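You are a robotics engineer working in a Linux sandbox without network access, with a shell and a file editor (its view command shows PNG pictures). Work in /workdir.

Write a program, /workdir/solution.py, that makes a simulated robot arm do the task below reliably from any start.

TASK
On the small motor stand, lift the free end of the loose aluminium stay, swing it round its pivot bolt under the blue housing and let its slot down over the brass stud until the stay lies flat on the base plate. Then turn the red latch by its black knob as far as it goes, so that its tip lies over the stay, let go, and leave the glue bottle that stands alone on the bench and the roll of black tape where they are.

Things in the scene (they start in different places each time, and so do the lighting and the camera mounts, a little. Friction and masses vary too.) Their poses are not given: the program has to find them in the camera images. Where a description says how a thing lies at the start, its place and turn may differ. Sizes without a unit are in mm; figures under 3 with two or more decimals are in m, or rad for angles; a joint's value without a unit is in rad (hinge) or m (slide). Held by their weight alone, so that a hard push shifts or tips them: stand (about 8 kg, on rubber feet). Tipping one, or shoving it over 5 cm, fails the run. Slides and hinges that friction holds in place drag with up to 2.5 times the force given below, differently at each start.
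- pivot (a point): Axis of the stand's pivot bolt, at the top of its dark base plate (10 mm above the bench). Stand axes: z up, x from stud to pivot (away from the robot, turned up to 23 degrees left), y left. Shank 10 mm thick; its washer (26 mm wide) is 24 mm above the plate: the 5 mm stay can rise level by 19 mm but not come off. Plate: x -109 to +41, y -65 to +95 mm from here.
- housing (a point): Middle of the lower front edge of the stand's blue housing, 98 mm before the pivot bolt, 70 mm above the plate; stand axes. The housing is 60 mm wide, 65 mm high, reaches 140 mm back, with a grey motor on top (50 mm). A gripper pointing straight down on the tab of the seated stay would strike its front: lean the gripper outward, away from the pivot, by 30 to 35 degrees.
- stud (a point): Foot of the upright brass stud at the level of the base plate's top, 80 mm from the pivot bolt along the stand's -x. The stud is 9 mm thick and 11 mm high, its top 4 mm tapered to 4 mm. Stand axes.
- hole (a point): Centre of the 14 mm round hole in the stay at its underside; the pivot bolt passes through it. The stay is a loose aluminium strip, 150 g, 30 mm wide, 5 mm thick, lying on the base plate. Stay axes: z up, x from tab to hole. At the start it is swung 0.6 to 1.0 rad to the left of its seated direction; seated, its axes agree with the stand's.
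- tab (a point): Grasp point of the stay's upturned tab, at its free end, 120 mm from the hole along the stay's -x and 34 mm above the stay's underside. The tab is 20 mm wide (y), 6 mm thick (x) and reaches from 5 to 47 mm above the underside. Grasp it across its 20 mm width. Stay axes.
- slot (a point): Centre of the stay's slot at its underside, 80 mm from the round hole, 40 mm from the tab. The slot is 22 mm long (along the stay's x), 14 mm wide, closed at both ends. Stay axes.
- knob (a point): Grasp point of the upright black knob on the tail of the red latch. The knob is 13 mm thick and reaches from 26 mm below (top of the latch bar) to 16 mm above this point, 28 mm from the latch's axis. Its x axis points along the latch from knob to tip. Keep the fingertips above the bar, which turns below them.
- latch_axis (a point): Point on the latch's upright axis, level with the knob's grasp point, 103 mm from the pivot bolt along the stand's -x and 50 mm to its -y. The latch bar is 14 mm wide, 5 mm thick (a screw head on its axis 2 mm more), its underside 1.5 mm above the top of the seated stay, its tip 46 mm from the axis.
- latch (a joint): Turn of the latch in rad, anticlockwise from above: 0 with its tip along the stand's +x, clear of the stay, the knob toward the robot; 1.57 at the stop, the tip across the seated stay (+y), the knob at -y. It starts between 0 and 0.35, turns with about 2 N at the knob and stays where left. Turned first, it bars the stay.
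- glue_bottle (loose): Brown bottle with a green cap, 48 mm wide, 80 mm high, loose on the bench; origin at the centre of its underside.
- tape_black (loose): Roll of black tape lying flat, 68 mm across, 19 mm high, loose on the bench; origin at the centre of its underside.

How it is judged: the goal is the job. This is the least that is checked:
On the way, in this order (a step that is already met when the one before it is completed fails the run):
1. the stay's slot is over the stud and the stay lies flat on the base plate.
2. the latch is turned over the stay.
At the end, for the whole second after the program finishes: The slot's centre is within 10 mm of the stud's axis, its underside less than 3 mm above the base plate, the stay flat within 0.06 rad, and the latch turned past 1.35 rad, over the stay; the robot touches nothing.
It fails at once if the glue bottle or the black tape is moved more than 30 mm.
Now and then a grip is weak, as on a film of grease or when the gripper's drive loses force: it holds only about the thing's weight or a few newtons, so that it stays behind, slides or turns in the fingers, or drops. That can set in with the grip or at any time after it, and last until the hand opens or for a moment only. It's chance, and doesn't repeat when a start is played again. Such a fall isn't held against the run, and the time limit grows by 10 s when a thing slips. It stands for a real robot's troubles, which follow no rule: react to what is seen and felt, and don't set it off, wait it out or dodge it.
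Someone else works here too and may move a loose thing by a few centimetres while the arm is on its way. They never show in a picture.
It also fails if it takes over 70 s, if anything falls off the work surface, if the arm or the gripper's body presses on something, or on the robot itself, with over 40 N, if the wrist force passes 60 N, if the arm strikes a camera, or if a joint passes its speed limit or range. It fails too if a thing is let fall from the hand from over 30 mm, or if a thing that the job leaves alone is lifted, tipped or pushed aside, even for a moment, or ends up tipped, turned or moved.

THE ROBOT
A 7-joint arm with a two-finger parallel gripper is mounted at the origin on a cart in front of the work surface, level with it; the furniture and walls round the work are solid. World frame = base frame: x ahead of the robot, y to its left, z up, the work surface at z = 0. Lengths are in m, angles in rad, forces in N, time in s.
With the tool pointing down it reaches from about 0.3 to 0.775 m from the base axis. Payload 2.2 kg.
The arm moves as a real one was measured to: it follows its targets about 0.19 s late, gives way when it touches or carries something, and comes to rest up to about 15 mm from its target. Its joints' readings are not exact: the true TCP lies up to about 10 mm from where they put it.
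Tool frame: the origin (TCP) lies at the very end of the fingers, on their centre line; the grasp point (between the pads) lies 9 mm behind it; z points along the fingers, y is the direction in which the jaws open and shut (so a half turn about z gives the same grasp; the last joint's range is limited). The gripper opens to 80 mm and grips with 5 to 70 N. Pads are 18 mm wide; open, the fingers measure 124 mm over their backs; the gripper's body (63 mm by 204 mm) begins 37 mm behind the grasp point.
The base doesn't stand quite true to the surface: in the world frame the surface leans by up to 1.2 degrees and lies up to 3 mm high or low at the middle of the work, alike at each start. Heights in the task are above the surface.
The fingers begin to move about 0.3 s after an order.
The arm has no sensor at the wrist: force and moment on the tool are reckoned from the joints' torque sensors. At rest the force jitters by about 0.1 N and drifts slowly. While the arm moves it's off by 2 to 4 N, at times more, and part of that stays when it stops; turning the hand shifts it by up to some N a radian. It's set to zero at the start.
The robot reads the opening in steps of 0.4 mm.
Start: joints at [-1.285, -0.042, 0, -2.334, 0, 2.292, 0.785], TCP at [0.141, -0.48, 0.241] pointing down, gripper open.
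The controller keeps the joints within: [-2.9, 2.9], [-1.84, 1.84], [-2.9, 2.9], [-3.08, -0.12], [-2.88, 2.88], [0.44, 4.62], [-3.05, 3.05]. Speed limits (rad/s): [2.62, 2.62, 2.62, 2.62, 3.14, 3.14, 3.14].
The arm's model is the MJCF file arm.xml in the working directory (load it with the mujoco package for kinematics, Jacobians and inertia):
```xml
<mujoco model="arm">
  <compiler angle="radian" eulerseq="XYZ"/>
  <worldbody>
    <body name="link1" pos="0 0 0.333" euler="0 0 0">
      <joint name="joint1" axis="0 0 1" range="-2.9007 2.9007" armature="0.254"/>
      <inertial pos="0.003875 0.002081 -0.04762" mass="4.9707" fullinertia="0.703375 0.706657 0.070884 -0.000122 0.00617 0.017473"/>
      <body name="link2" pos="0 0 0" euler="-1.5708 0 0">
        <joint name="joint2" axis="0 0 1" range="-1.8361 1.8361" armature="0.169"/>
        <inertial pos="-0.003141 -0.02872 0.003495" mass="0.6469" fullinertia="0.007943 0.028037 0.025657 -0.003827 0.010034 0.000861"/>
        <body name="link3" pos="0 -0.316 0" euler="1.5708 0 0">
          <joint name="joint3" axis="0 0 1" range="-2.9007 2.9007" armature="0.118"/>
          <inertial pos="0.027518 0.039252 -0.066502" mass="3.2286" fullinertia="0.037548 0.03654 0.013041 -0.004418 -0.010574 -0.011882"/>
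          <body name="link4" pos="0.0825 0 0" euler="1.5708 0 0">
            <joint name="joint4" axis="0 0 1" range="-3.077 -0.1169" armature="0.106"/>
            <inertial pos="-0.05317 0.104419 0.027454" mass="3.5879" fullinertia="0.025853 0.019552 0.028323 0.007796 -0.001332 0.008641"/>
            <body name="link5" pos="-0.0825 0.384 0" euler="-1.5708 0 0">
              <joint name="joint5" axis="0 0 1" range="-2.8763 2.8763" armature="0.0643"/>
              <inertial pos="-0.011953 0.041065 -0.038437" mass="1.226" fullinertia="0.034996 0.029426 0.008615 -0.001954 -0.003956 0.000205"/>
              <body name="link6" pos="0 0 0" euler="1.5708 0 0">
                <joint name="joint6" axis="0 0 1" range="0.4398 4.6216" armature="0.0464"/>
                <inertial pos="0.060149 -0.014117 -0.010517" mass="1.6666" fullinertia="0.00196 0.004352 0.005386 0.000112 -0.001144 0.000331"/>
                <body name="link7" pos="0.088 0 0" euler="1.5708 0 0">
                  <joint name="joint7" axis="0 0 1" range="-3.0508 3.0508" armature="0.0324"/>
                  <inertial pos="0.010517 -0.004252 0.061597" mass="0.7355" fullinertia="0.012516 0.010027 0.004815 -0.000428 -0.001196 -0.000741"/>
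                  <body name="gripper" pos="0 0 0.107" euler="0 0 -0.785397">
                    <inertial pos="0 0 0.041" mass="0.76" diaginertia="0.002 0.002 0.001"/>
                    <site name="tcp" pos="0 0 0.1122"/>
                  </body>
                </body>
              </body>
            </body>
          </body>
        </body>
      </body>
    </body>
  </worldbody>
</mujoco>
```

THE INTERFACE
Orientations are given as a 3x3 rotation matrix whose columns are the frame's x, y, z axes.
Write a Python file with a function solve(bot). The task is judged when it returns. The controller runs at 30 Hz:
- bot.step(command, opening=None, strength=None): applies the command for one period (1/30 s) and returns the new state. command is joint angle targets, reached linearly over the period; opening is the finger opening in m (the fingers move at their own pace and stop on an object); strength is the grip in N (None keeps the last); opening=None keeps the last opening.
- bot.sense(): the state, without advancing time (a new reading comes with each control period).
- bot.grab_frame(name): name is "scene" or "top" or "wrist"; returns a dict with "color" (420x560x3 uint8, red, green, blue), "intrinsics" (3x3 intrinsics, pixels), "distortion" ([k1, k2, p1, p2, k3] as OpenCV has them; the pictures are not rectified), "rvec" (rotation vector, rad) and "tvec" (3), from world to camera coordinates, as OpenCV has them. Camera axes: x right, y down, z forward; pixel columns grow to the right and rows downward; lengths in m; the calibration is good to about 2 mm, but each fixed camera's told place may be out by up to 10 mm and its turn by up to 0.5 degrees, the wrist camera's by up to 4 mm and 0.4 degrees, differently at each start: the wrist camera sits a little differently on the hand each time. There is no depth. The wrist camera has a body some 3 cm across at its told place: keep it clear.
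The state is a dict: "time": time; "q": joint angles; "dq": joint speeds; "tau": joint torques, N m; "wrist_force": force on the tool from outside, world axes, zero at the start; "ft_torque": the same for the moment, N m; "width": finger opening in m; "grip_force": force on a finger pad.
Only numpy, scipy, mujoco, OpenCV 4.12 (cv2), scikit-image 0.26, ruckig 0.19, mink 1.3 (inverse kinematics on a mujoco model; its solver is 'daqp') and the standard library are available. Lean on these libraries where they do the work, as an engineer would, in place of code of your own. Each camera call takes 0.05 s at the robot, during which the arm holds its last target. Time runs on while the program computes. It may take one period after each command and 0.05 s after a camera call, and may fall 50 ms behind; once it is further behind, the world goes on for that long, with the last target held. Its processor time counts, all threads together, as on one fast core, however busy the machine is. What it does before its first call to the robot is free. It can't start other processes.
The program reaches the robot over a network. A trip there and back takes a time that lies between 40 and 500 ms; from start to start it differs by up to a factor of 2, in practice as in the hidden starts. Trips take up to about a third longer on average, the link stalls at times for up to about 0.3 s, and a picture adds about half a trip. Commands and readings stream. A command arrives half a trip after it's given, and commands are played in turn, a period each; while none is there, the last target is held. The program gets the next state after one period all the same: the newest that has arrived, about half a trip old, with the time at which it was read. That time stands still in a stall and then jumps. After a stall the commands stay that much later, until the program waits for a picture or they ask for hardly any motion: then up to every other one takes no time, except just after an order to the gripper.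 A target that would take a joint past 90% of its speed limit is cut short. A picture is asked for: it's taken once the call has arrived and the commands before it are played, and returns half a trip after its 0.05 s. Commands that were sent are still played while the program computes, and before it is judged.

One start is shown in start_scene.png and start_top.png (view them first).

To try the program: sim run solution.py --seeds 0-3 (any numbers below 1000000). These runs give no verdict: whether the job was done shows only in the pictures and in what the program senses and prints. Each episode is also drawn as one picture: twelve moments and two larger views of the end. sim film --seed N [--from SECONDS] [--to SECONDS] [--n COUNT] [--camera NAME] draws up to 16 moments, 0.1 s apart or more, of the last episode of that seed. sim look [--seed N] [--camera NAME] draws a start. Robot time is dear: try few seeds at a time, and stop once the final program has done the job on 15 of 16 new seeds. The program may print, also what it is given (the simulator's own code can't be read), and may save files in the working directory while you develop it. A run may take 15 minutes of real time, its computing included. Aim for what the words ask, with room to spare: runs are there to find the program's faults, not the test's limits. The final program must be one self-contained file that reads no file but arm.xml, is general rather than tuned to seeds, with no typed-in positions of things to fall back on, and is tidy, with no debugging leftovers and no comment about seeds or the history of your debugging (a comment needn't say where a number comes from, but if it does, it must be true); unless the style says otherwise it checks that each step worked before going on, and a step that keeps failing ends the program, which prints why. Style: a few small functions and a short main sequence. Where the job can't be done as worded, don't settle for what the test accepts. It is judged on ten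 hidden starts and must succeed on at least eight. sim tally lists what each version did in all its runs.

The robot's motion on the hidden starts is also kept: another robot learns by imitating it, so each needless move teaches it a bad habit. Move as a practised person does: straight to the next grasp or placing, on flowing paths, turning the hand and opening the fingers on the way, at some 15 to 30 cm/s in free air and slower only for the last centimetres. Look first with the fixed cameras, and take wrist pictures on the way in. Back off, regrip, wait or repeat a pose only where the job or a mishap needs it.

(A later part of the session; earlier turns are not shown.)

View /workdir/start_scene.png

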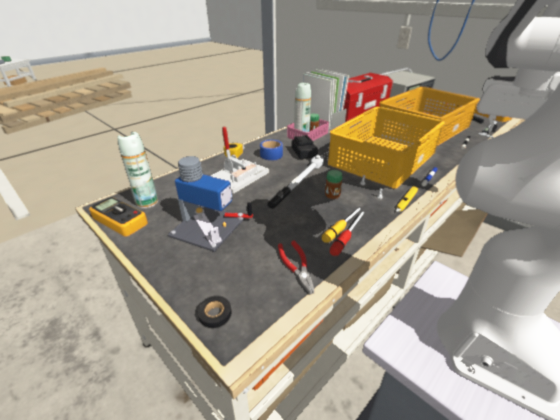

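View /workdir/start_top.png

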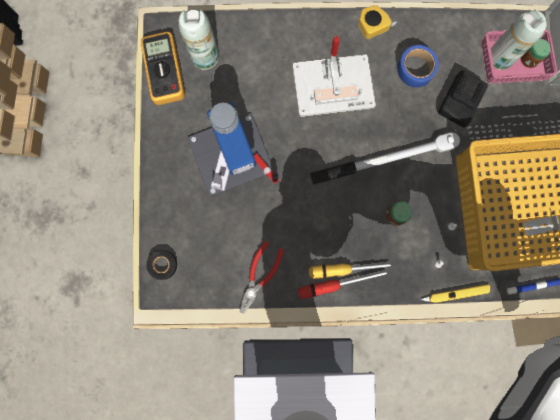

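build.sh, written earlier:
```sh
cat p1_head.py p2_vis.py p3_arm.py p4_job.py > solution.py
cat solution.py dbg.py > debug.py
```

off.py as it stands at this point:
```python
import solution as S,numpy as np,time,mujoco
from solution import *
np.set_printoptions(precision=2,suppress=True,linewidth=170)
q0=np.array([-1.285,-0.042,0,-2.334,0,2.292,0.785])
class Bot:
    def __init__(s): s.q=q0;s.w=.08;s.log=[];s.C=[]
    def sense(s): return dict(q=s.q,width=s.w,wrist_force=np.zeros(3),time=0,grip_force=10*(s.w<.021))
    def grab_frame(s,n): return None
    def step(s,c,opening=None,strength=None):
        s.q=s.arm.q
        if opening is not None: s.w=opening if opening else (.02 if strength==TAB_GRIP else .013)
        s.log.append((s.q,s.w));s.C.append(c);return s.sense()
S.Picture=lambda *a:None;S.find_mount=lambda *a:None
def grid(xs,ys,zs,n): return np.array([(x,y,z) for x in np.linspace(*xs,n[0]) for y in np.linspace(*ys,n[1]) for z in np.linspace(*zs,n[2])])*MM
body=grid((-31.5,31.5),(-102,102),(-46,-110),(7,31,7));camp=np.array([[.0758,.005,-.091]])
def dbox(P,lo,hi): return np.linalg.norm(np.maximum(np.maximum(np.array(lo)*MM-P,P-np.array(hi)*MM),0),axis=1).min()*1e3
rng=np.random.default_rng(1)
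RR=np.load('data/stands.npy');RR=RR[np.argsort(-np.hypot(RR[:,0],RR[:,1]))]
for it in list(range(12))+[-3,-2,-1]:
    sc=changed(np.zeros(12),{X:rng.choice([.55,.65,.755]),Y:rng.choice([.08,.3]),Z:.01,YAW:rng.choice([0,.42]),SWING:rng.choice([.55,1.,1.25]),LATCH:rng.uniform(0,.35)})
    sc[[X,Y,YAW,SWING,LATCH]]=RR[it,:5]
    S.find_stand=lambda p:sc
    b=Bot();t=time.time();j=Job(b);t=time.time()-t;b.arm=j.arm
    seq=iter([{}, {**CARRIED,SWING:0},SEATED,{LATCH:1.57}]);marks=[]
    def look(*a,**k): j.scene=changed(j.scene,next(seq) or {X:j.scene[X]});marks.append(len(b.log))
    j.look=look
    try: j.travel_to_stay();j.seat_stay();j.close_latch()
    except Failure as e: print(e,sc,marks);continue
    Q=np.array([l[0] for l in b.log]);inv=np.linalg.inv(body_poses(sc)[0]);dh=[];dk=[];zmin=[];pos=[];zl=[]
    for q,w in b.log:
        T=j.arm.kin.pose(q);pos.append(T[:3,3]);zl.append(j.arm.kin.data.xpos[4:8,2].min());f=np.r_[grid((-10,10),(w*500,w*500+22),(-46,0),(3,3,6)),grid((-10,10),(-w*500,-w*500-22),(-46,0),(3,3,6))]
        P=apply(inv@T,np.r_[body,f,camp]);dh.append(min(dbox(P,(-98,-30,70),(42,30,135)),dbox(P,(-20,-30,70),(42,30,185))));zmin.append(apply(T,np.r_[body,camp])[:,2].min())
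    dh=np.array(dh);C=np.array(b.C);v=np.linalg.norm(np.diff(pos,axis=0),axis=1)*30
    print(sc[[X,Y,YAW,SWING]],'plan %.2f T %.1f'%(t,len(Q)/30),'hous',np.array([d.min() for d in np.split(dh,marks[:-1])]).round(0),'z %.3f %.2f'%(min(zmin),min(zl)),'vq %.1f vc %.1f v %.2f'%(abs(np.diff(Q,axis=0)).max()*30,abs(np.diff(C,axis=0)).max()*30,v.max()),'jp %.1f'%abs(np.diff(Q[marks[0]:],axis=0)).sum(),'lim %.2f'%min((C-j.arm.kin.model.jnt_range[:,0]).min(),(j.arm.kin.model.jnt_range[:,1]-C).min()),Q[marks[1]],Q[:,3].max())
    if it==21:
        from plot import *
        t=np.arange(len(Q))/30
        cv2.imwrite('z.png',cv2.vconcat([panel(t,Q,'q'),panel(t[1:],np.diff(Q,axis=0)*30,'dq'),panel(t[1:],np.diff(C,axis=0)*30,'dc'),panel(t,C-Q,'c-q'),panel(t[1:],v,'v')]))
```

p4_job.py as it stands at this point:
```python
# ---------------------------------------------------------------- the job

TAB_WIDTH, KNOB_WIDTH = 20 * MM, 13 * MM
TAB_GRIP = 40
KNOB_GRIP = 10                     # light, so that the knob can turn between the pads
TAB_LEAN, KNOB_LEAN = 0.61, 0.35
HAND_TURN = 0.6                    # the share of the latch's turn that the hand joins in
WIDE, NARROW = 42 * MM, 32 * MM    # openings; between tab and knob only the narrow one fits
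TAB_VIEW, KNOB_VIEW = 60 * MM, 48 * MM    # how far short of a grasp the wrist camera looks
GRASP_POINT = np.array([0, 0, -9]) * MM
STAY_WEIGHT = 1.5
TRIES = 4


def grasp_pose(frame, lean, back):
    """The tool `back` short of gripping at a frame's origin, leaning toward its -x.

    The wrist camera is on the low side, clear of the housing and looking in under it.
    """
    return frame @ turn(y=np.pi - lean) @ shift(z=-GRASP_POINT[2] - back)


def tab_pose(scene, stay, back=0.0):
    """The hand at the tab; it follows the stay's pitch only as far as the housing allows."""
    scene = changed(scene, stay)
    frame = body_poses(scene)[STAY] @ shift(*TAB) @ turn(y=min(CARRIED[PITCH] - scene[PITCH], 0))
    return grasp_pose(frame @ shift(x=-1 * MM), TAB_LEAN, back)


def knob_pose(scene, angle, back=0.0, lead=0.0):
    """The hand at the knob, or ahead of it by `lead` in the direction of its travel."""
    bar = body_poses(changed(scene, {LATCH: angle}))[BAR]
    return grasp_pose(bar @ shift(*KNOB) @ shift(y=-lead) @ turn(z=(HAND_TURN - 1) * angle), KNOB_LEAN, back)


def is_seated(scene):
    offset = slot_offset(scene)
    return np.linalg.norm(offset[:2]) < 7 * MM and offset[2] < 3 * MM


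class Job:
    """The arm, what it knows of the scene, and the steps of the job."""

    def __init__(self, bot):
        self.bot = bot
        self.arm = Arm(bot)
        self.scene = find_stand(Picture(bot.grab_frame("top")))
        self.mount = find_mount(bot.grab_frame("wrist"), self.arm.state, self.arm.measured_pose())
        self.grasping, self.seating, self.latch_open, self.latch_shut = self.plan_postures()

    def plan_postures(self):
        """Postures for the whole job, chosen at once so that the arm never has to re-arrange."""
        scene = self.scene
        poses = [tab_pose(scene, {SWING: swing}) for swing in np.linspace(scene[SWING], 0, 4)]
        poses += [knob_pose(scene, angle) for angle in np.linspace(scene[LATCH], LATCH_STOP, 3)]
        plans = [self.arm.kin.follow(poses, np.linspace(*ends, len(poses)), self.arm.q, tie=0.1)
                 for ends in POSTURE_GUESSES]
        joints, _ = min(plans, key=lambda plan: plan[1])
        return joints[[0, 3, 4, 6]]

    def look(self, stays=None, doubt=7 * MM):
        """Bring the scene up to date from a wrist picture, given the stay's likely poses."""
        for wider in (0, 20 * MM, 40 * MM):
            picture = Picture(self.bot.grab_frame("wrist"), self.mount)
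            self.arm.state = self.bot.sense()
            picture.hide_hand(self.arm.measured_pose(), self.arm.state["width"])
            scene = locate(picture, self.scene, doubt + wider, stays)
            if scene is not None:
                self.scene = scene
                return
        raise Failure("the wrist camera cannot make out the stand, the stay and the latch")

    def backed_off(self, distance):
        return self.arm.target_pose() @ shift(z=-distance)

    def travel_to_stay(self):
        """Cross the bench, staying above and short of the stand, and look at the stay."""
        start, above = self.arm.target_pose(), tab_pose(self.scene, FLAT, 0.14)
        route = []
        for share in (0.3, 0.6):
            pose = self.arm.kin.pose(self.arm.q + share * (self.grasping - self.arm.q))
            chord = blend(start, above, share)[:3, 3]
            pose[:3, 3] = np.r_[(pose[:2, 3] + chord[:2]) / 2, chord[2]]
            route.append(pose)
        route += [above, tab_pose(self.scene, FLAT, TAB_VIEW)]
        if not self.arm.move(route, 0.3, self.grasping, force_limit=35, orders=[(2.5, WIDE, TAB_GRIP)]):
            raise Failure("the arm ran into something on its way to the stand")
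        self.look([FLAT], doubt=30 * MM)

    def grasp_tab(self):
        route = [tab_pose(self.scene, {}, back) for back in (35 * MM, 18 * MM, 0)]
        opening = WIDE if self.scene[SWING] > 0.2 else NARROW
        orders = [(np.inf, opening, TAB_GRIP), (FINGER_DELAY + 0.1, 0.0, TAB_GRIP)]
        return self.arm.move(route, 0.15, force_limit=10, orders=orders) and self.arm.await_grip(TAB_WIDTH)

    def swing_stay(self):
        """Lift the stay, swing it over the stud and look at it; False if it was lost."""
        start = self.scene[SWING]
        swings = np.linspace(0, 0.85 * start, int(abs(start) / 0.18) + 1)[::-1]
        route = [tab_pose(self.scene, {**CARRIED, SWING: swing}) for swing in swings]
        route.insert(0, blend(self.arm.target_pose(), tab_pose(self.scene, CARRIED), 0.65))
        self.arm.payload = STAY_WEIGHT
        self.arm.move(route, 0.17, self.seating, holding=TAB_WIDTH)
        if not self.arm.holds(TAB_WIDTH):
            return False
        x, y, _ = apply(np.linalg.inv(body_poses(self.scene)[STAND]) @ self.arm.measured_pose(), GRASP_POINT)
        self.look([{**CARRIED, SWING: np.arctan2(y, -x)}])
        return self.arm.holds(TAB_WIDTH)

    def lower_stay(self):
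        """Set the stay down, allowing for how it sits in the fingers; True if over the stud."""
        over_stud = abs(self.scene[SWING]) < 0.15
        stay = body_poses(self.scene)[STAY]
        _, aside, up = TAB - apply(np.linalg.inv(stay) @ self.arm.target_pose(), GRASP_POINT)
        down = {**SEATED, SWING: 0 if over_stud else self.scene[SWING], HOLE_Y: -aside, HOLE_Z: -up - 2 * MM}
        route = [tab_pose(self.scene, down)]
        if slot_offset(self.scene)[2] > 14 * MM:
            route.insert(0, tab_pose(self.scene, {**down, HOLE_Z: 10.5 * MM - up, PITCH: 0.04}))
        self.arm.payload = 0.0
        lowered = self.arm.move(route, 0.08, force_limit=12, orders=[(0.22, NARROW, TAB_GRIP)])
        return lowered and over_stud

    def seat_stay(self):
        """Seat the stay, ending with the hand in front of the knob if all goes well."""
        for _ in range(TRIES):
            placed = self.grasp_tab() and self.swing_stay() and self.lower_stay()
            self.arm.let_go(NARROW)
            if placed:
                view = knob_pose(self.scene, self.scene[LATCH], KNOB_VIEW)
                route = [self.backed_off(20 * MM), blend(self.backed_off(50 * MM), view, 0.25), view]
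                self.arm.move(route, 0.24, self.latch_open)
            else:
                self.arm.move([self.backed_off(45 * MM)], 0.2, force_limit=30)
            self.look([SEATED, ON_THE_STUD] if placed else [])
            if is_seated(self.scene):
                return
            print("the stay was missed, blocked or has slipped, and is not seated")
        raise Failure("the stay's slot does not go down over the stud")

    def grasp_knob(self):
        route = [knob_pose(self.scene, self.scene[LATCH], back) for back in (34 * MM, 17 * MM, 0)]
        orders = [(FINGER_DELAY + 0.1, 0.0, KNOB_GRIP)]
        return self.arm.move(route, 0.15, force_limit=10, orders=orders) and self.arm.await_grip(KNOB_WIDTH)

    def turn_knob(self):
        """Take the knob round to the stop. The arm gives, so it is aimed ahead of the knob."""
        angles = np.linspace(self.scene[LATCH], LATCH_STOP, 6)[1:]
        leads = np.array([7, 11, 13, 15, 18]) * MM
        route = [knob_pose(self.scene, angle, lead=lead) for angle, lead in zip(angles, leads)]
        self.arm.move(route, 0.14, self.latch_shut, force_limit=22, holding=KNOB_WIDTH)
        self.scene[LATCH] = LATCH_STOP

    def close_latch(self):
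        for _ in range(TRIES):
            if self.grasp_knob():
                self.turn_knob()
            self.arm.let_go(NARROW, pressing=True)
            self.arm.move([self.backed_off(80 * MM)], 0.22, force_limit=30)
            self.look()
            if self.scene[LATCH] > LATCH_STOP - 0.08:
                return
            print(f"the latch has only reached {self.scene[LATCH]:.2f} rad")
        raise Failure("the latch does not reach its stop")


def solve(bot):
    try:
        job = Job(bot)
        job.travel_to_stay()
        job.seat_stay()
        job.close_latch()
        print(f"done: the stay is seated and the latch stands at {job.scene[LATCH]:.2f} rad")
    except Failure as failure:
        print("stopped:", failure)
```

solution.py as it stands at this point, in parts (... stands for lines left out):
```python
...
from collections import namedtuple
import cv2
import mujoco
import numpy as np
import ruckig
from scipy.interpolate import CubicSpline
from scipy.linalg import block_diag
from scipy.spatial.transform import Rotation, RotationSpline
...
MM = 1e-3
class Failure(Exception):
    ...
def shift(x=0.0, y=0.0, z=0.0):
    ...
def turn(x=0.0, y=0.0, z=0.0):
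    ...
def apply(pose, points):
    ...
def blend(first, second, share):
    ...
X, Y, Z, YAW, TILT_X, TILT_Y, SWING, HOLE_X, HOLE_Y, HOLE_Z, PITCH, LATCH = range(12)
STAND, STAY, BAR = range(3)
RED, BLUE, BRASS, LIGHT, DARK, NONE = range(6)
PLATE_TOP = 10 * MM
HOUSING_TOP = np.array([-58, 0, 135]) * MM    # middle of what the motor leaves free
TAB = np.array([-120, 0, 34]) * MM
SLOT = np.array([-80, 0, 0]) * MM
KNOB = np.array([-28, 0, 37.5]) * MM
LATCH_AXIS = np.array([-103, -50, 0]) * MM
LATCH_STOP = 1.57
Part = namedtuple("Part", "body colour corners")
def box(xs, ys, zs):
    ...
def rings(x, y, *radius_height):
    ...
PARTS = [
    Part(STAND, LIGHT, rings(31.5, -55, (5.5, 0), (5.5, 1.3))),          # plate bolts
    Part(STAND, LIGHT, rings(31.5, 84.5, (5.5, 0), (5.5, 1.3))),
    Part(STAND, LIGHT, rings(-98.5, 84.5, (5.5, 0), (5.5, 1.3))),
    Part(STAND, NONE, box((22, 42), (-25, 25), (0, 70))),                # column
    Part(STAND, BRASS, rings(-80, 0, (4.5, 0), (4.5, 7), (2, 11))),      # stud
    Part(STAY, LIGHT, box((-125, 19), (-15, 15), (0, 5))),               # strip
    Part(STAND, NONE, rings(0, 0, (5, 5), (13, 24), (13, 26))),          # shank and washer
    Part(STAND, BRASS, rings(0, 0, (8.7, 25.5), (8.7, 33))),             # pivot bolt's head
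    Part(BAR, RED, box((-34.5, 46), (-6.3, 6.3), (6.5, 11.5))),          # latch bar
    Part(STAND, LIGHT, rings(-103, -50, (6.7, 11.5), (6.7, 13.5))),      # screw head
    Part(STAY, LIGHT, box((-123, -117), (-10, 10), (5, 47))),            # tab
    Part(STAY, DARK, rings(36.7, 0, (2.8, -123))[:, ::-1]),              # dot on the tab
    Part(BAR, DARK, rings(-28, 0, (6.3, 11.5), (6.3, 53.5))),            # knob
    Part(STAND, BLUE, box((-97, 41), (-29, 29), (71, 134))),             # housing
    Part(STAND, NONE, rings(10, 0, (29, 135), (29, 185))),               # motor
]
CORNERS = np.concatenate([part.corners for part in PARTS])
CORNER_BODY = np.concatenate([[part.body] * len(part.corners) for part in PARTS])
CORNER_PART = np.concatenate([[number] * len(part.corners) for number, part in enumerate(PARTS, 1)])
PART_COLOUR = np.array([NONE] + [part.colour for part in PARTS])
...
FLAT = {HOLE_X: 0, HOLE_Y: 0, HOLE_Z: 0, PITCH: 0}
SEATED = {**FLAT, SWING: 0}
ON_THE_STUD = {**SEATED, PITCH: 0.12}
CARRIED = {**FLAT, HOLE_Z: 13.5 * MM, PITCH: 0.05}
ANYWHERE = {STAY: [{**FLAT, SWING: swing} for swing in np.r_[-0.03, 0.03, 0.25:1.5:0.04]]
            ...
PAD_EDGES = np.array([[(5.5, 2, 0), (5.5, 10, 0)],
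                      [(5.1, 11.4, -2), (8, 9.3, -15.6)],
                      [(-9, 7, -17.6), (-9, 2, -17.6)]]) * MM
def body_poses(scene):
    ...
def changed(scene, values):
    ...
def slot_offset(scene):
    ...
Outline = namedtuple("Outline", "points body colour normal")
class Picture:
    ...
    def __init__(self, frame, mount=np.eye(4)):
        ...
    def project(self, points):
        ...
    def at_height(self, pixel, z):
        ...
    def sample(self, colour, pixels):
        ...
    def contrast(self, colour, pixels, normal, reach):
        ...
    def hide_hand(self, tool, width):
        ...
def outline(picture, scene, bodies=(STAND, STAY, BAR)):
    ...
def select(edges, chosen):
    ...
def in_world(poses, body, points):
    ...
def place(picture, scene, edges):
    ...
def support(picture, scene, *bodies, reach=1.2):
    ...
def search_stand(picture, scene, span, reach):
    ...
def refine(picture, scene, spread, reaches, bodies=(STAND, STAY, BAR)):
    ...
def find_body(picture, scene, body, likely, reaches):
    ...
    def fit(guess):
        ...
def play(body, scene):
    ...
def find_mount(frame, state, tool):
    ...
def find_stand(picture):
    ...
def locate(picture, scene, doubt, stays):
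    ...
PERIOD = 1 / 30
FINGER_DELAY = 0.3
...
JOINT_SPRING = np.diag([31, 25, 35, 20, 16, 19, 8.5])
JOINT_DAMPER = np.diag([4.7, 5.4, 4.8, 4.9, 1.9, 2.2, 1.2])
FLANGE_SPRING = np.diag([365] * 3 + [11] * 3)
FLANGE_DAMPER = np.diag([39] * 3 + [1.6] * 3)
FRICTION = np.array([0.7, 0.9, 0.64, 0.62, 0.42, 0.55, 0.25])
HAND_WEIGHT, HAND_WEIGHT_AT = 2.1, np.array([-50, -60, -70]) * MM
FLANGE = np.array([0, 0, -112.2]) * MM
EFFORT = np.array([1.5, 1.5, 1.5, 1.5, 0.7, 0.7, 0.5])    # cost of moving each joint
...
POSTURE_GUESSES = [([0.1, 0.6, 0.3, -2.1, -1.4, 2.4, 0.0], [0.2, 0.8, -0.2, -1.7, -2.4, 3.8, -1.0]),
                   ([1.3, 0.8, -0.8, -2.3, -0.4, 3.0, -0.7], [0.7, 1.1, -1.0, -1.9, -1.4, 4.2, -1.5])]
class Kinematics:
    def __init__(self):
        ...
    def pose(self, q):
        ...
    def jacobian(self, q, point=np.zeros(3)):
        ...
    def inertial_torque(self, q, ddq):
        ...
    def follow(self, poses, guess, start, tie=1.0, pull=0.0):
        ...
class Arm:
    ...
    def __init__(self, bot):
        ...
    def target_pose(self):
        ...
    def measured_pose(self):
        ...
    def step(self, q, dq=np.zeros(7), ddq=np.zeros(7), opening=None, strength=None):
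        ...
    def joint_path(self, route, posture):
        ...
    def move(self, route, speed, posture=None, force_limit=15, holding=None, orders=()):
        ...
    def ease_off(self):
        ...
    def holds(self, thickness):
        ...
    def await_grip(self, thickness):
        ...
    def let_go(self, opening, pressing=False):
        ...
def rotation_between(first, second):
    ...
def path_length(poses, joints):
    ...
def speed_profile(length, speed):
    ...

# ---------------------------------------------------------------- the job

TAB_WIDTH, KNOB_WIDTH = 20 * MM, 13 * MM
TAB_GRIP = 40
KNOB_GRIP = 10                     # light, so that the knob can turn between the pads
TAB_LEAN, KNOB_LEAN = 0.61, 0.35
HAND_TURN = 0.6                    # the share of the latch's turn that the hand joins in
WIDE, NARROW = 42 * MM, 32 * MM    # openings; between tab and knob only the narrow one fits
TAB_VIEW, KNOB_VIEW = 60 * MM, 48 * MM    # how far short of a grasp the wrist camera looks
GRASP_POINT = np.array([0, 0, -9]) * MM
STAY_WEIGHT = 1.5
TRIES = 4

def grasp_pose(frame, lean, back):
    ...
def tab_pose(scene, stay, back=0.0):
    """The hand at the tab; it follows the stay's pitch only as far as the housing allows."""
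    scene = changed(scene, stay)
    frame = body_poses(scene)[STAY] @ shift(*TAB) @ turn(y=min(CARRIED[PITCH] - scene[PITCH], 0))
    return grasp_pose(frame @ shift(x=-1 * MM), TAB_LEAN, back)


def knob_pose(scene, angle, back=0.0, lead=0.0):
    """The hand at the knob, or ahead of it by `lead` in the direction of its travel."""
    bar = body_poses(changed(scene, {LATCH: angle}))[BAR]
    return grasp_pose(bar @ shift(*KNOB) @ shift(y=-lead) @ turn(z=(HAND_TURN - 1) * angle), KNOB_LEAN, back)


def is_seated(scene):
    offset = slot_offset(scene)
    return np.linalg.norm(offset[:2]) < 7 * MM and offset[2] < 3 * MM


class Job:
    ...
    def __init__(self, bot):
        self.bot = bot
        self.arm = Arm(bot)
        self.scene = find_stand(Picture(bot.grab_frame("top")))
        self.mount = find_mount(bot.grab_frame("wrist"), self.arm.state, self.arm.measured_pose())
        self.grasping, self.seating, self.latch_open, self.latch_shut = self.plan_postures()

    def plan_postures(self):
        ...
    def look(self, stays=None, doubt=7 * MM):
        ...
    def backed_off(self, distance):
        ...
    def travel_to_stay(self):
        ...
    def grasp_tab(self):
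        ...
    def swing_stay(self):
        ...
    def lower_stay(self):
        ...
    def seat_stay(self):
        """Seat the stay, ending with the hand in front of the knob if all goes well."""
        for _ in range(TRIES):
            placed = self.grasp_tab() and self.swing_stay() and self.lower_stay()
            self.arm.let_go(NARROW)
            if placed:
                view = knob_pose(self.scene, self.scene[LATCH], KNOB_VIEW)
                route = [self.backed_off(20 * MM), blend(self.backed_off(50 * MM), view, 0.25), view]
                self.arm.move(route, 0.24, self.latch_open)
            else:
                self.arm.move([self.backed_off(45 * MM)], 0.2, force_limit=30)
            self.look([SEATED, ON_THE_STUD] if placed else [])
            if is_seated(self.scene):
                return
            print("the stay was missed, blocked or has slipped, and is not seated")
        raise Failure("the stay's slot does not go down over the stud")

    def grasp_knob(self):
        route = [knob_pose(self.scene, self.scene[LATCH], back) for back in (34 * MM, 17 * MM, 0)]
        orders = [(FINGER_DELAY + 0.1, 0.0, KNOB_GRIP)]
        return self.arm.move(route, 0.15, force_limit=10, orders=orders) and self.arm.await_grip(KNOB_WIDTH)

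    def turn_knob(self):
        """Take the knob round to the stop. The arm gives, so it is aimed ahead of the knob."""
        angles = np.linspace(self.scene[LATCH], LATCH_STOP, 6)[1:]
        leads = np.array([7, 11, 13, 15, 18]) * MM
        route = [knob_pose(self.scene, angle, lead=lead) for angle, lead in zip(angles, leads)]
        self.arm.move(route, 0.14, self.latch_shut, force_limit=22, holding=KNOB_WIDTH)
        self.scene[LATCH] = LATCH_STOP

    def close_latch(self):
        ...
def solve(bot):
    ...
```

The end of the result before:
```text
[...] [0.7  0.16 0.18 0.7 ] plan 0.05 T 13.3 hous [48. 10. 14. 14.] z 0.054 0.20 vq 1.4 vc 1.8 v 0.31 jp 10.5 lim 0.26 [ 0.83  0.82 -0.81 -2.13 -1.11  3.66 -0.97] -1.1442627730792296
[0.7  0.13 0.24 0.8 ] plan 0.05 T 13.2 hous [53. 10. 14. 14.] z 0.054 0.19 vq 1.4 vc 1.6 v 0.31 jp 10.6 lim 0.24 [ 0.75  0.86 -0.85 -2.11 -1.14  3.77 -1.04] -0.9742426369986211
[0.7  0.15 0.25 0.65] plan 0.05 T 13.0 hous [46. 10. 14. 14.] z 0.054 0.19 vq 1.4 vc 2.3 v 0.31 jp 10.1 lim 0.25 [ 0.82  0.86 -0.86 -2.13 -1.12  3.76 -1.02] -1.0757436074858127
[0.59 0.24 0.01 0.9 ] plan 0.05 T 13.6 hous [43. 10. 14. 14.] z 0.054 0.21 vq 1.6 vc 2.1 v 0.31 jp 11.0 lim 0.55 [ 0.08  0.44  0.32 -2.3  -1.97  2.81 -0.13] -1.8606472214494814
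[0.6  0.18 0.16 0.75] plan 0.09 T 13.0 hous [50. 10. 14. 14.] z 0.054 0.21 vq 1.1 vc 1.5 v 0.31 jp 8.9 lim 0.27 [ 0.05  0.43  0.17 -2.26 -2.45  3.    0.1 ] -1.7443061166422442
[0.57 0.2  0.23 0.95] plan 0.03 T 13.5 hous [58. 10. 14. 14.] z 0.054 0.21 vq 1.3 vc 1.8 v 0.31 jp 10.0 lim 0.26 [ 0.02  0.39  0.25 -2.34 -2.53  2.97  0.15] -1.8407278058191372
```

```bash
cd /workdir; python - <<'E'
s=open('p4_job.py').read()
s=s.replace("HAND_TURN = 0.6                    # the share of the latch's turn that the hand joins in","HAND_TURNS = 0.6, 0.45, 0.3        # share of the latch's turn that the hand joins in, as reach allows")
a=s.index('def knob_pose');b=s.index('def is_seated')
s=s[:a]+'''def knob_pose(scene, angle, hand_turn, back=0.0, lead=0.0):
    """The hand at the knob, or ahead of it by `lead` in the direction of its travel."""
    knob = body_poses(changed(scene, {LATCH: angle}))[BAR] @ shift(*KNOB)
    return grasp_pose(knob @ shift(y=-lead) @ turn(z=(hand_turn - 1) * angle), KNOB_LEAN, back)


'''+s[b:]
a=s.index('        self.grasping, self.seating, self.latch_open');b=s.index('    def look')
s=s[:a]+'''        for self.hand_turn in HAND_TURNS:
            postures, cost = self.plan_postures()
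            if np.isfinite(cost) and postures[-1, 3] < -0.95:    # the elbow stays bent
                break
        self.grasping, _, _, self.seating, self.latch_open, _, self.latch_shut = postures

    def plan_postures(self):
        """Postures for the whole job, chosen at once so that the arm never has to re-arrange."""
        scene = self.scene
        poses = [tab_pose(scene, {SWING: swing}) for swing in np.linspace(scene[SWING], 0, 4)]
        poses += [knob_pose(scene, angle, self.hand_turn) for angle in np.linspace(scene[LATCH], LATCH_STOP, 3)]
        plans = [self.arm.kin.follow(poses, np.linspace(*ends, len(poses)), self.arm.q, tie=0.1)
                 for ends in POSTURE_GUESSES]
        return min(plans, key=lambda plan: plan[1])

    def before_knob(self, back):
        return knob_pose(self.scene, self.scene[LATCH], self.hand_turn, back)

'''+s[b:]
s=s.replace("knob_pose(self.scene, self.scene[LATCH], KNOB_VIEW)","self.before_knob(KNOB_VIEW)").replace("[knob_pose(self.scene, self.scene[LATCH], back) for","[self.before_knob(back) for").replace("knob_pose(self.scene, angle, lead=lead)","knob_pose(self.scene, angle, self.hand_turn, lead=lead)")
open('p4_job.py','w').write(s)
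s=open('off.py').read()
s=s.replace("Q[:,3].max())","round(Q[:,3].max(),2),j.hand_turn)").replace("    S.find_stand=","    sc[X]+=.02\n    S.find_stand=")
open('off.py','w').write(s)
E
sh build.sh; OMP_NUM_THREADS=1 python off.py
cat > inj.py <<'E'

_mv=Arm.move;_done=set()
def _move(self,route,speed,*a,**k):
    h=k.get('holding')
    if h in FAULT and h not in _done:
        _done.add(h);k['orders']=FAULT[h];print('inject',FAULT[h])
    return _mv(self,route,speed,*a,**k)
Arm.move=_move
E
mk(){ (cat solution.py; echo "FAULT=$2"; cat inj.py dbg.py) > $1.py; }
mk fa "{TAB_WIDTH:[(.68,.028,40)],KNOB_WIDTH:[(1.0,.03,10)]}"; mk fb "{TAB_WIDTH:[(.88,.028,40)]}; HAND_TURNS=(.3,)";  mk fc "{TAB_WIDTH:[(.95,.0215,40),(.65,0,40)]}"
sim run fa.py --seeds 7; sim run fb.py --seeds 8; sim run fc.py --seeds 9
```

```text
[0.73 0.24 0.2  0.65] plan 0.09 T 13.9 hous [46. 10. 14.  5.] z 0.054 0.21 vq 1.2 vc 2.2 v 0.31 jp 10.3 lim 0.27 [ 0.36  0.69 -0.17 -1.9  -1.53  3.22 -0.74] -0.78 0.45
[0.76 0.09 0.07 0.65] plan 0.09 T 13.7 hous [46. 10. 14.  6.] z 0.055 0.21 vq 1.3 vc 2.3 v 0.31 jp 11.3 lim 0.26 [ 0.02  0.69 -0.05 -1.88 -1.68  3.21 -0.73] -0.63 0.45
[0.75 0.15 0.17 0.95] plan 0.09 T 14.1 hous [64. 10. 14.  6.] z 0.054 0.21 vq 1.3 vc 2.1 v 0.31 jp 11.7 lim 0.27 [ 0.04  0.69  0.01 -1.89 -1.74  3.2  -0.72] -0.65 0.45
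[0.71 0.24 0.02 0.65] plan 0.05 T 13.8 hous [46. 10. 14. 14.] z 0.054 0.21 vq 1.2 vc 1.8 v 0.31 jp 9.6 lim 0.45 [ 0.62  0.67 -0.36 -1.98 -1.36  3.17 -0.62] -1.21 0.6
[0.73 0.14 0.13 0.9 ] plan 0.05 T 13.9 hous [60. 10. 14. 15.] z 0.054 0.19 vq 1.5 vc 1.9 v 0.31 jp 12.1 lim 0.25 [ 0.62  0.77 -0.64 -2.02 -1.22  3.52 -0.93] -0.81 0.6
[0.71 0.21 0.11 1.  ] plan 0.05 T 13.9 hous [67. 10. 14. 14.] z 0.054 0.21 vq 1.2 vc 1.7 v 0.32 jp 10.3 lim 0.37 [ 0.26  0.63 -0.08 -1.95 -1.8   3.14 -0.46] -1.06 0.6
[0.73 0.14 0.21 0.9 ] plan 0.04 T 13.9 hous [60. 10. 14. 15.] z 0.054 0.19 vq 1.5 vc 1.9 v 0.31 jp 12.5 lim 0.22 [ 0.64  0.81 -0.71 -2.01 -1.23  3.63 -0.97] -0.58 0.6
[0.68 0.29 0.42 0.65] plan 0.05 T 13.6 hous [46. 10. 14. 15.] z 0.054 0.19 vq 1.4 vc 2.1 v 0.31 jp 11.2 lim 0.23 [ 0.89  0.82 -0.73 -2.02 -1.22  3.64 -0.96] -0.72 0.6
[0.73 0.12 0.28 0.8 ] plan 0.09 T 13.2 hous [53. 10. 14.  6.] z 0.054 0.19 vq 1.4 vc 1.7 v 0.31 jp 11.0 lim 0.24 [ 0.6   0.86 -0.75 -1.97 -1.28  3.74 -1.  ] -0.63 0.45
[0.72 0.16 0.18 0.7 ] plan 0.04 T 13.5 hous [48. 10. 14. 15.] z 0.054 0.20 vq 1.5 vc 1.7 v 0.31 jp 11.2 lim 0.25 [ 0.71  0.79 -0.71 -2.04 -1.19  3.59 -0.94] -0.88 0.6
a pose of the hand is out of reach [0.72 0.13 0.01 0.24 0.   0.   0.8  0.   0.   0.   0.   0.19] [120, 204, 280]
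[0.72 0.15 0.25 0.65] plan 0.04 T 13.3 hous [46. 10. 14. 15.] z 0.054 0.19 vq 1.4 vc 2.4 v 0.31 jp 11.0 lim 0.23 [ 0.73  0.84 -0.78 -2.04 -1.2   3.7  -0.98] -0.76 0.6
[0.61 0.24 0.01 0.9 ] plan 0.05 T 13.7 hous [51. 10. 14. 14.] z 0.054 0.21 vq 1.3 vc 1.9 v 0.32 jp 10.6 lim 0.54 [ 0.46  0.46 -0.08 -2.22 -1.94  2.97 -0.07] -1.82 0.6
[0.62 0.18 0.16 0.75] plan 0.05 T 13.1 hous [50. 10. 14. 14.] z 0.055 0.21 vq 1.1 vc 1.5 v 0.31 jp 8.7 lim 0.27 [ 0.05  0.47  0.16 -2.2  -2.39  3.03  0.03] -1.65 0.6
[0.59 0.2  0.23 0.95] plan 0.03 T 13.2 hous [62. 10. 14. 14.] z 0.054 0.19 vq 1.4 vc 1.9 v 0.31 jp 10.0 lim 0.26 [ 1.28  0.84 -1.04 -2.52 -0.81  3.84 -1.11] -1.87 0.6
seed 7: ran (14.57 s, 0.36 s of it while the program computed)
  peaks (forces smoothed over 0.04 s; joint_speed as a share of its limit): {'wrist_N': 9.22, 'joint_speed': 0.37}
  printed:
    4.5 look 649.1 105.4 12.5 0.108 -0.007 -0.004 0.679 0.5 1.0 -0.0 -0.004 0.303 slot [18.3 51.3 -0.3] trk [-0.7  0.1  1.2] cpu 0.06 
    inject [(0.68, 0.028, 40)]
    7.4 move cut 0.02301 [-4.1999 -2.8765  0.8336]
    8.6 look 645.6 105.8 10.1 0.102 -0.013 -0.003 -0.002 0.5 -0.7 0.0 0.007 0.278 slot [ 0.5 -0.9  0.6] trk [-0.5 -0.2 -0.8] cpu 0.25 
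    inject [(1.0, 0.03, 10)]
    11.7 move cut 0.02886 [-5.6984 -1.8345  3.0996]
    13.2 look 640.9 105.4 9.1 0.109 -0.016 -0.003 -0.002 0.5 -0.7 0.0 0.007 1.515 slot [ 0.5 -0.9  0.6] trk [-0.4  0.5 -1.1] cpu 0.10 
    done: the stay is seated and the latch stands at 1.52 rad
    log 10
seed 7 drawn, picture: /workdir/pics/film_14_7.png
1 run
seed 8: ran (20.67 s, 0.33 s of it while the program computed)
  peaks (forces smoothed over 0.04 s; joint_speed as a share of its limit): {'wrist_N': 14.66, 'joint_speed': 0.45}
  printed:
    4.6 look 618.9 113.8 12.0 0.327 0.002 0.001 0.858 0.7 1.2 -0.0 -0.004 0.061 slot [28.4 61.7 -0.3] trk [-0.5 -0.8  0.9] cpu 0.07 
    inject [(0.88, 0.028, 40)]
    7.6 move cut 0.02496 [-2.0727 11.5183 -1.9942]
    8.7 look 615.1 117.0 12.1 0.321 -0.003 0.004 0.255 1.1 0.8 0.0 -0.003 0.044 slot [ 3.6 21.  -0.2] trk [-0.8 -1.2  0.4] cpu 0.24 
    the stay was missed, blocked or has slipped, and is not seated
    12.0 look 616.0 117.0 12.3 0.325 0.003 0.003 0.005 -0.2 0.5 13.6 0.045 0.037 slot [-0.1  0.8 17.1] trk [-1.1 -0.9  0.1] cpu 0.08 
    14.7 look 616.7 117.3 10.8 0.320 0.004 0.000 -0.014 0.7 0.3 0.0 0.013 0.048 slot [ 0.7 -0.9  1. ] trk [-0.5 -0.3 -0.6] cpu 0.09 
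    19.3 look 613.4 116.1 11.3 0.325 0.005 -0.000 -0.014 0.7 0.3 0.0 0.013 1.540 slot [ 0.7 -0.9  1. ] trk [-0.1 -0.2 -1.2] cpu 0.04 
    done: the stay is seated and the latch stands at 1.54 rad
    log 11
seed 8 drawn, picture: /workdir/pics/film_15_8.png
1 run
seed 9: ran (21.12 s, 0.36 s of it while the program computed)
  peaks (forces smoothed over 0.04 s; joint_speed as a share of its limit): {'wrist_N': 15.92, 'joint_speed': 0.44}
  printed:
    4.4 look 701.8 119.7 11.6 0.325 -0.003 -0.001 0.643 0.3 0.9 -0.0 0.001 0.036 slot [16.2 48.8  0.1] trk [-0.9 -0.7  1.4] cpu 0.07 
    inject [(0.95, 0.0215, 40), (0.65, 0, 40)]
    6.8 move cut 0.01092 [-4.8436 -1.5678 -1.6123]
    8.4 look 699.9 121.7 11.2 0.325 -0.001 0.002 0.666 0.9 -0.2 -0.0 -0.023 0.013 slot [18.  49.2 -1.8] trk [-0.9 -1.  -0.2] cpu 0.19 
    the stay was missed, blocked or has slipped, and is not seated
    11.8 look 698.9 122.5 11.2 0.330 -0.002 0.006 -0.002 -0.5 0.4 14.9 0.062 -0.009 slot [-0.4  0.3 19.9] trk [-0.8  0.4  0.1] cpu 0.07 
    14.5 look 698.2 122.1 10.6 0.324 -0.004 0.001 -0.007 0.8 -1.1 0.0 -0.004 -0.002 slot [ 0.8 -1.7 -0.3] trk [-0.4 -0.3  0.1] cpu 0.08 
    19.7 look 694.9 117.2 9.8 0.318 -0.006 0.004 -0.007 0.8 -1.1 0.0 -0.004 1.580 slot [ 0.8 -1.7 -0.3] trk [-0.3  1.2 -1. ] cpu 0.09 
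    done: the stay is seated and the latch stands at 1.58 rad
    log 12
seed 9 drawn, picture: /workdir/pics/film_16_9.png
1 run
```

```bash
cd /workdir; python - <<'E'
s=open('p4_job.py').read()
s=s.replace("0.6, 0.45, 0.3        #","0.6, 0.52, 0.44       #")
s=s.replace("STAY_WEIGHT = 1.5","KNOB_LEADS = np.array([7, 11, 13, 15, 19]) * MM    # the arm gives, so it is aimed ahead of the knob\nSTAY_WEIGHT = 1.5")
s=s.replace('''        poses += [knob_pose(scene, angle, self.hand_turn) for angle in np.linspace(scene[LATCH], LATCH_STOP, 3)]
''','''        poses += [self.before_knob(0)] + self.knob_arc()[2::2]
''')
s=s.replace('''    def look(''','''    def knob_arc(self):
        angles = np.linspace(self.scene[LATCH], LATCH_STOP, len(KNOB_LEADS) + 1)[1:]
        return [knob_pose(self.scene, angle, self.hand_turn, lead=lead) for angle, lead in zip(angles, KNOB_LEADS)]

    def look(''')
a=s.index('    def turn_knob');b=s.index('            self.arm.let_go(NARROW, pressing')
s=s[:a]+'''    def close_latch(self):
        for _ in range(TRIES):
            if self.grasp_knob():
                self.arm.move(self.knob_arc(), 0.14, self.latch_shut, force_limit=22, holding=KNOB_WIDTH)
                self.scene[LATCH] = LATCH_STOP
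'''+s[b:]
s=s.replace("LATCH_STOP - 0.08","LATCH_STOP - 0.04").replace("< -0.95:","< -0.9:")
open('p4_job.py','w').write(s)
s=open('off.py').read()
s=s.replace("list(range(12))+[-3,-2,-1]","range(120)").replace("    sc[[X,Y,YAW,SWING,LATCH]]=RR[it,:5]\n    sc[X]+=.02\n","    sc[[X,Y,YAW,SWING,LATCH]]=rng.uniform([.55,.08,0,.55,0],[.735,.29,.42,1.05,.35])\n")
open('off.py','w').write(s)
E
sh build.sh; OMP_NUM_THREADS=1 python off.py > off.txt; grep -c . off.txt; grep reach off.txt; grep -v ' 0.6$' off.txt; grep -o 'vc [0-9.]*' off.txt | sort | tail -2; grep -o 'lim [-0-9.]*' off.txt | sort | head -2;  grep -o 'hous [^]]*' off.txt | sort | head -3
```

```text
120
a pose of the hand is out of reach [0.6  0.11 0.01 0.41 0.   0.   0.81 0.   0.   0.   0.   0.04] []
a pose of the hand is out of reach [0.73 0.19 0.01 0.33 0.   0.   0.81 0.   0.   0.   0.   0.21] [125, 208, 288]
a pose of the hand is out of reach [0.66 0.11 0.01 0.4  0.   0.   0.63 0.   0.   0.   0.   0.18] []
a pose of the hand is out of reach [0.56 0.17 0.01 0.29 0.   0.   0.63 0.   0.   0.   0.   0.13] []
a pose of the hand is out of reach [0.55 0.09 0.01 0.41 0.   0.   0.87 0.   0.   0.   0.   0.33] []
a pose of the hand is out of reach [0.55 0.14 0.01 0.33 0.   0.   0.56 0.   0.   0.   0.   0.06] []
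a pose of the hand is out of reach [0.72 0.26 0.01 0.39 0.   0.   1.02 0.   0.   0.   0.   0.21] [134, 222, 310]
a pose of the hand is out of reach [0.73 0.28 0.01 0.04 0.   0.   0.71 0.   0.   0.   0.   0.25] [138, 217]
a pose of the hand is out of reach [0.72 0.27 0.01 0.01 0.   0.   0.55 0.   0.   0.   0.   0.11] [134, 209]
a pose of the hand is out of reach [0.69 0.28 0.01 0.   0.   0.   0.77 0.   0.   0.   0.   0.1 ] [138, 220]
a pose of the hand is out of reach [0.56 0.11 0.01 0.34 0.   0.   0.85 0.   0.   0.   0.   0.08] []
a pose of the hand is out of reach [0.58 0.12 0.01 0.27 0.   0.   0.68 0.   0.   0.   0.   0.07] []
a pose of the hand is out of reach [0.58 0.08 0.01 0.27 0.   0.   0.67 0.   0.   0.   0.   0.33] []
a pose of the hand is out of reach [0.71 0.29 0.01 0.4  0.   0.   0.88 0.   0.   0.   0.   0.11] [134, 218, 308]
[0.73 0.15 0.18 0.96] plan 0.10 T 13.6 hous [65. 10. 14.  9.] z 0.054 0.19 vq 1.5 vc 1.9 v 0.31 jp 11.1 lim 0.27 [ 0.67  0.79 -0.7  -2.04 -1.2   3.6  -0.96] -0.96 0.52
a pose of the hand is out of reach [0.6  0.11 0.01 0.41 0.   0.   0.81 0.   0.   0.   0.   0.04] []
[0.72 0.09 0.22 0.78] plan 0.12 T 12.9 hous [51. 10. 14.  3.] z 0.054 0.19 vq 1.4 vc 1.7 v 0.31 jp 10.0 lim 0.26 [ 0.65  0.87 -0.82 -2.05 -1.2   3.78 -1.03] -1.0 0.44
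[0.7  0.12 0.34 0.65] plan 0.08 T 13.1 hous [46. 10. 14.  9.] z 0.054 0.19 vq 1.3 vc 1.6 v 0.30 jp 11.2 lim 0.24 [ 0.77  0.95 -0.93 -2.09 -1.16  3.93 -1.08] -0.97 0.52
a pose of the hand is out of reach [0.73 0.19 0.01 0.33 0.   0.   0.81 0.   0.   0.   0.   0.21] [125, 208, 288]
a pose of the hand is out of reach [0.66 0.11 0.01 0.4  0.   0.   0.63 0.   0.   0.   0.   0.18] []
[0.7  0.22 0.35 1.02] plan 0.10 T 13.8 hous [70. 10. 14.  9.] z 0.054 0.19 vq 1.4 vc 1.9 v 0.31 jp 11.3 lim 0.25 [ 0.81  0.83 -0.77 -2.05 -1.2   3.7  -1.01] -0.91 0.52
a pose of the hand is out of reach [0.56 0.17 0.01 0.29 0.   0.   0.63 0.   0.   0.   0.   0.13] []
[0.73 0.24 0.14 0.62] plan 0.14 T 13.7 hous [45. 10. 14.  3.] z 0.054 0.21 vq 1.2 vc 2.2 v 0.31 jp 9.8 lim 0.36 [ 0.42  0.68 -0.22 -1.92 -1.51  3.2  -0.68] -0.97 0.44
a pose of the hand is out of reach [0.55 0.09 0.01 0.41 0.   0.   0.87 0.   0.   0.   0.   0.33] []
[0.73 0.22 0.25 0.58] plan 0.14 T 13.5 hous [44. 10. 14.  4.] z 0.054 0.19 vq 1.6 vc 2.0 v 0.31 jp 11.0 lim 0.27 [ 0.65  0.77 -0.57 -1.96 -1.3   3.5  -0.89] -0.89 0.44
[0.7  0.27 0.28 0.63] plan 0.14 T 13.5 hous [45. 10. 14.  3.] z 0.055 0.21 vq 1.2 vc 1.9 v 0.31 jp 9.4 lim 0.27 [ 0.29  0.66 -0.04 -1.91 -1.81  3.18 -0.55] -0.99 0.44
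[0.7  0.16 0.4  0.96] plan 0.14 T 13.2 hous [64. 10. 14.  4.] z 0.054 0.19 vq 1.3 vc 2.0 v 0.31 jp 10.4 lim 0.25 [ 0.71  0.9  -0.83 -2.02 -1.22  3.85 -1.09] -0.84 0.44
[0.72 0.11 0.32 0.71] plan 0.14 T 13.0 hous [48. 10. 14.  4.] z 0.054 0.19 vq 1.3 vc 2.1 v 0.30 jp 10.5 lim 0.25 [ 0.64  0.9  -0.82 -2.   -1.24  3.83 -1.05] -0.76 0.44
[0.72 0.27 0.04 0.74] plan 0.14 T 14.0 hous [49. 10. 14.  3.] z 0.054 0.21 vq 1.5 vc 2.2 v 0.32 jp 10.4 lim 0.47 [ 0.63  0.69 -0.33 -1.96 -1.22  3.15 -0.75] -1.21 0.44
a pose of the hand is out of reach [0.55 0.14 0.01 0.33 0.   0.   0.56 0.   0.   0.   0.   0.06] []
[0.71 0.12 0.24 0.94] plan 0.09 T 13.2 hous [63. 10. 14.  9.] z 0.054 0.19 vq 1.4 vc 2.0 v 0.31 jp 10.4 lim 0.26 [ 0.7   0.84 -0.8  -2.07 -1.17  3.74 -1.03] -0.98 0.52
[0.7  0.28 0.38 0.91] plan 0.14 T 14.0 hous [60. 10. 14.  4.] z 0.055 0.21 vq 1.3 vc 2.0 v 0.31 jp 11.0 lim 0.27 [ 0.13  0.69  0.09 -1.89 -1.84  3.19 -0.7 ] -0.69 0.44
a pose of the hand is out of reach [0.72 0.26 0.01 0.39 0.   0.   1.02 0.   0.   0.   0.   0.21] [134, 222, 310]
[0.69 0.23 0.36 0.62] plan 0.09 T 13.1 hous [45. 10. 14.  9.] z 0.054 0.19 vq 1.4 vc 2.1 v 0.31 jp 10.0 lim 0.25 [ 0.85  0.84 -0.79 -2.05 -1.19  3.71 -0.99] -0.95 0.52
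a pose of the hand is out of reach [0.73 0.28 0.01 0.04 0.   0.   0.71 0.   0.   0.   0.   0.25] [138, 217]
a pose of the hand is out of reach [0.72 0.27 0.01 0.01 0.   0.   0.55 0.   0.   0.   0.   0.11] [134, 209]
a pose of the hand is out of reach [0.69 0.28 0.01 0.   0.   0.   0.77 0.   0.   0.   0.   0.1 ] [138, 220]
a pose of the hand is out of reach [0.56 0.11 0.01 0.34 0.   0.   0.85 0.   0.   0.   0.   0.08] []
a pose of the hand is out of reach [0.58 0.12 0.01 0.27 0.   0.   0.68 0.   0.   0.   0.   0.07] []
[0.72 0.26 0.13 0.57] plan 0.09 T 13.7 hous [44. 10. 14.  9.] z 0.054 0.21 vq 1.2 vc 1.8 v 0.31 jp 9.6 lim 0.49 [ 0.52  0.69 -0.27 -1.93 -1.41  3.19 -0.71] -0.96 0.52
[0.73 0.14 0.2  0.86] plan 0.13 T 13.5 hous [57. 10. 14.  4.] z 0.055 0.21 vq 1.3 vc 1.8 v 0.31 jp 10.2 lim 0.27 [-0.08  0.68  0.12 -1.91 -1.9   3.18 -0.65] -0.82 0.44
a pose of the hand is out of reach [0.58 0.08 0.01 0.27 0.   0.   0.67 0.   0.   0.   0.   0.33] []
a pose of the hand is out of reach [0.71 0.29 0.01 0.4  0.   0.   0.88 0.   0.   0.   0.   0.11] [134, 218, 308]
vc 2.5
vc 3.8
lim 0.23
lim 0.24
hous [39. 10. 14. 14.
hous [43. 10. 14. 14.
hous [43. 10. 14. 14.
```

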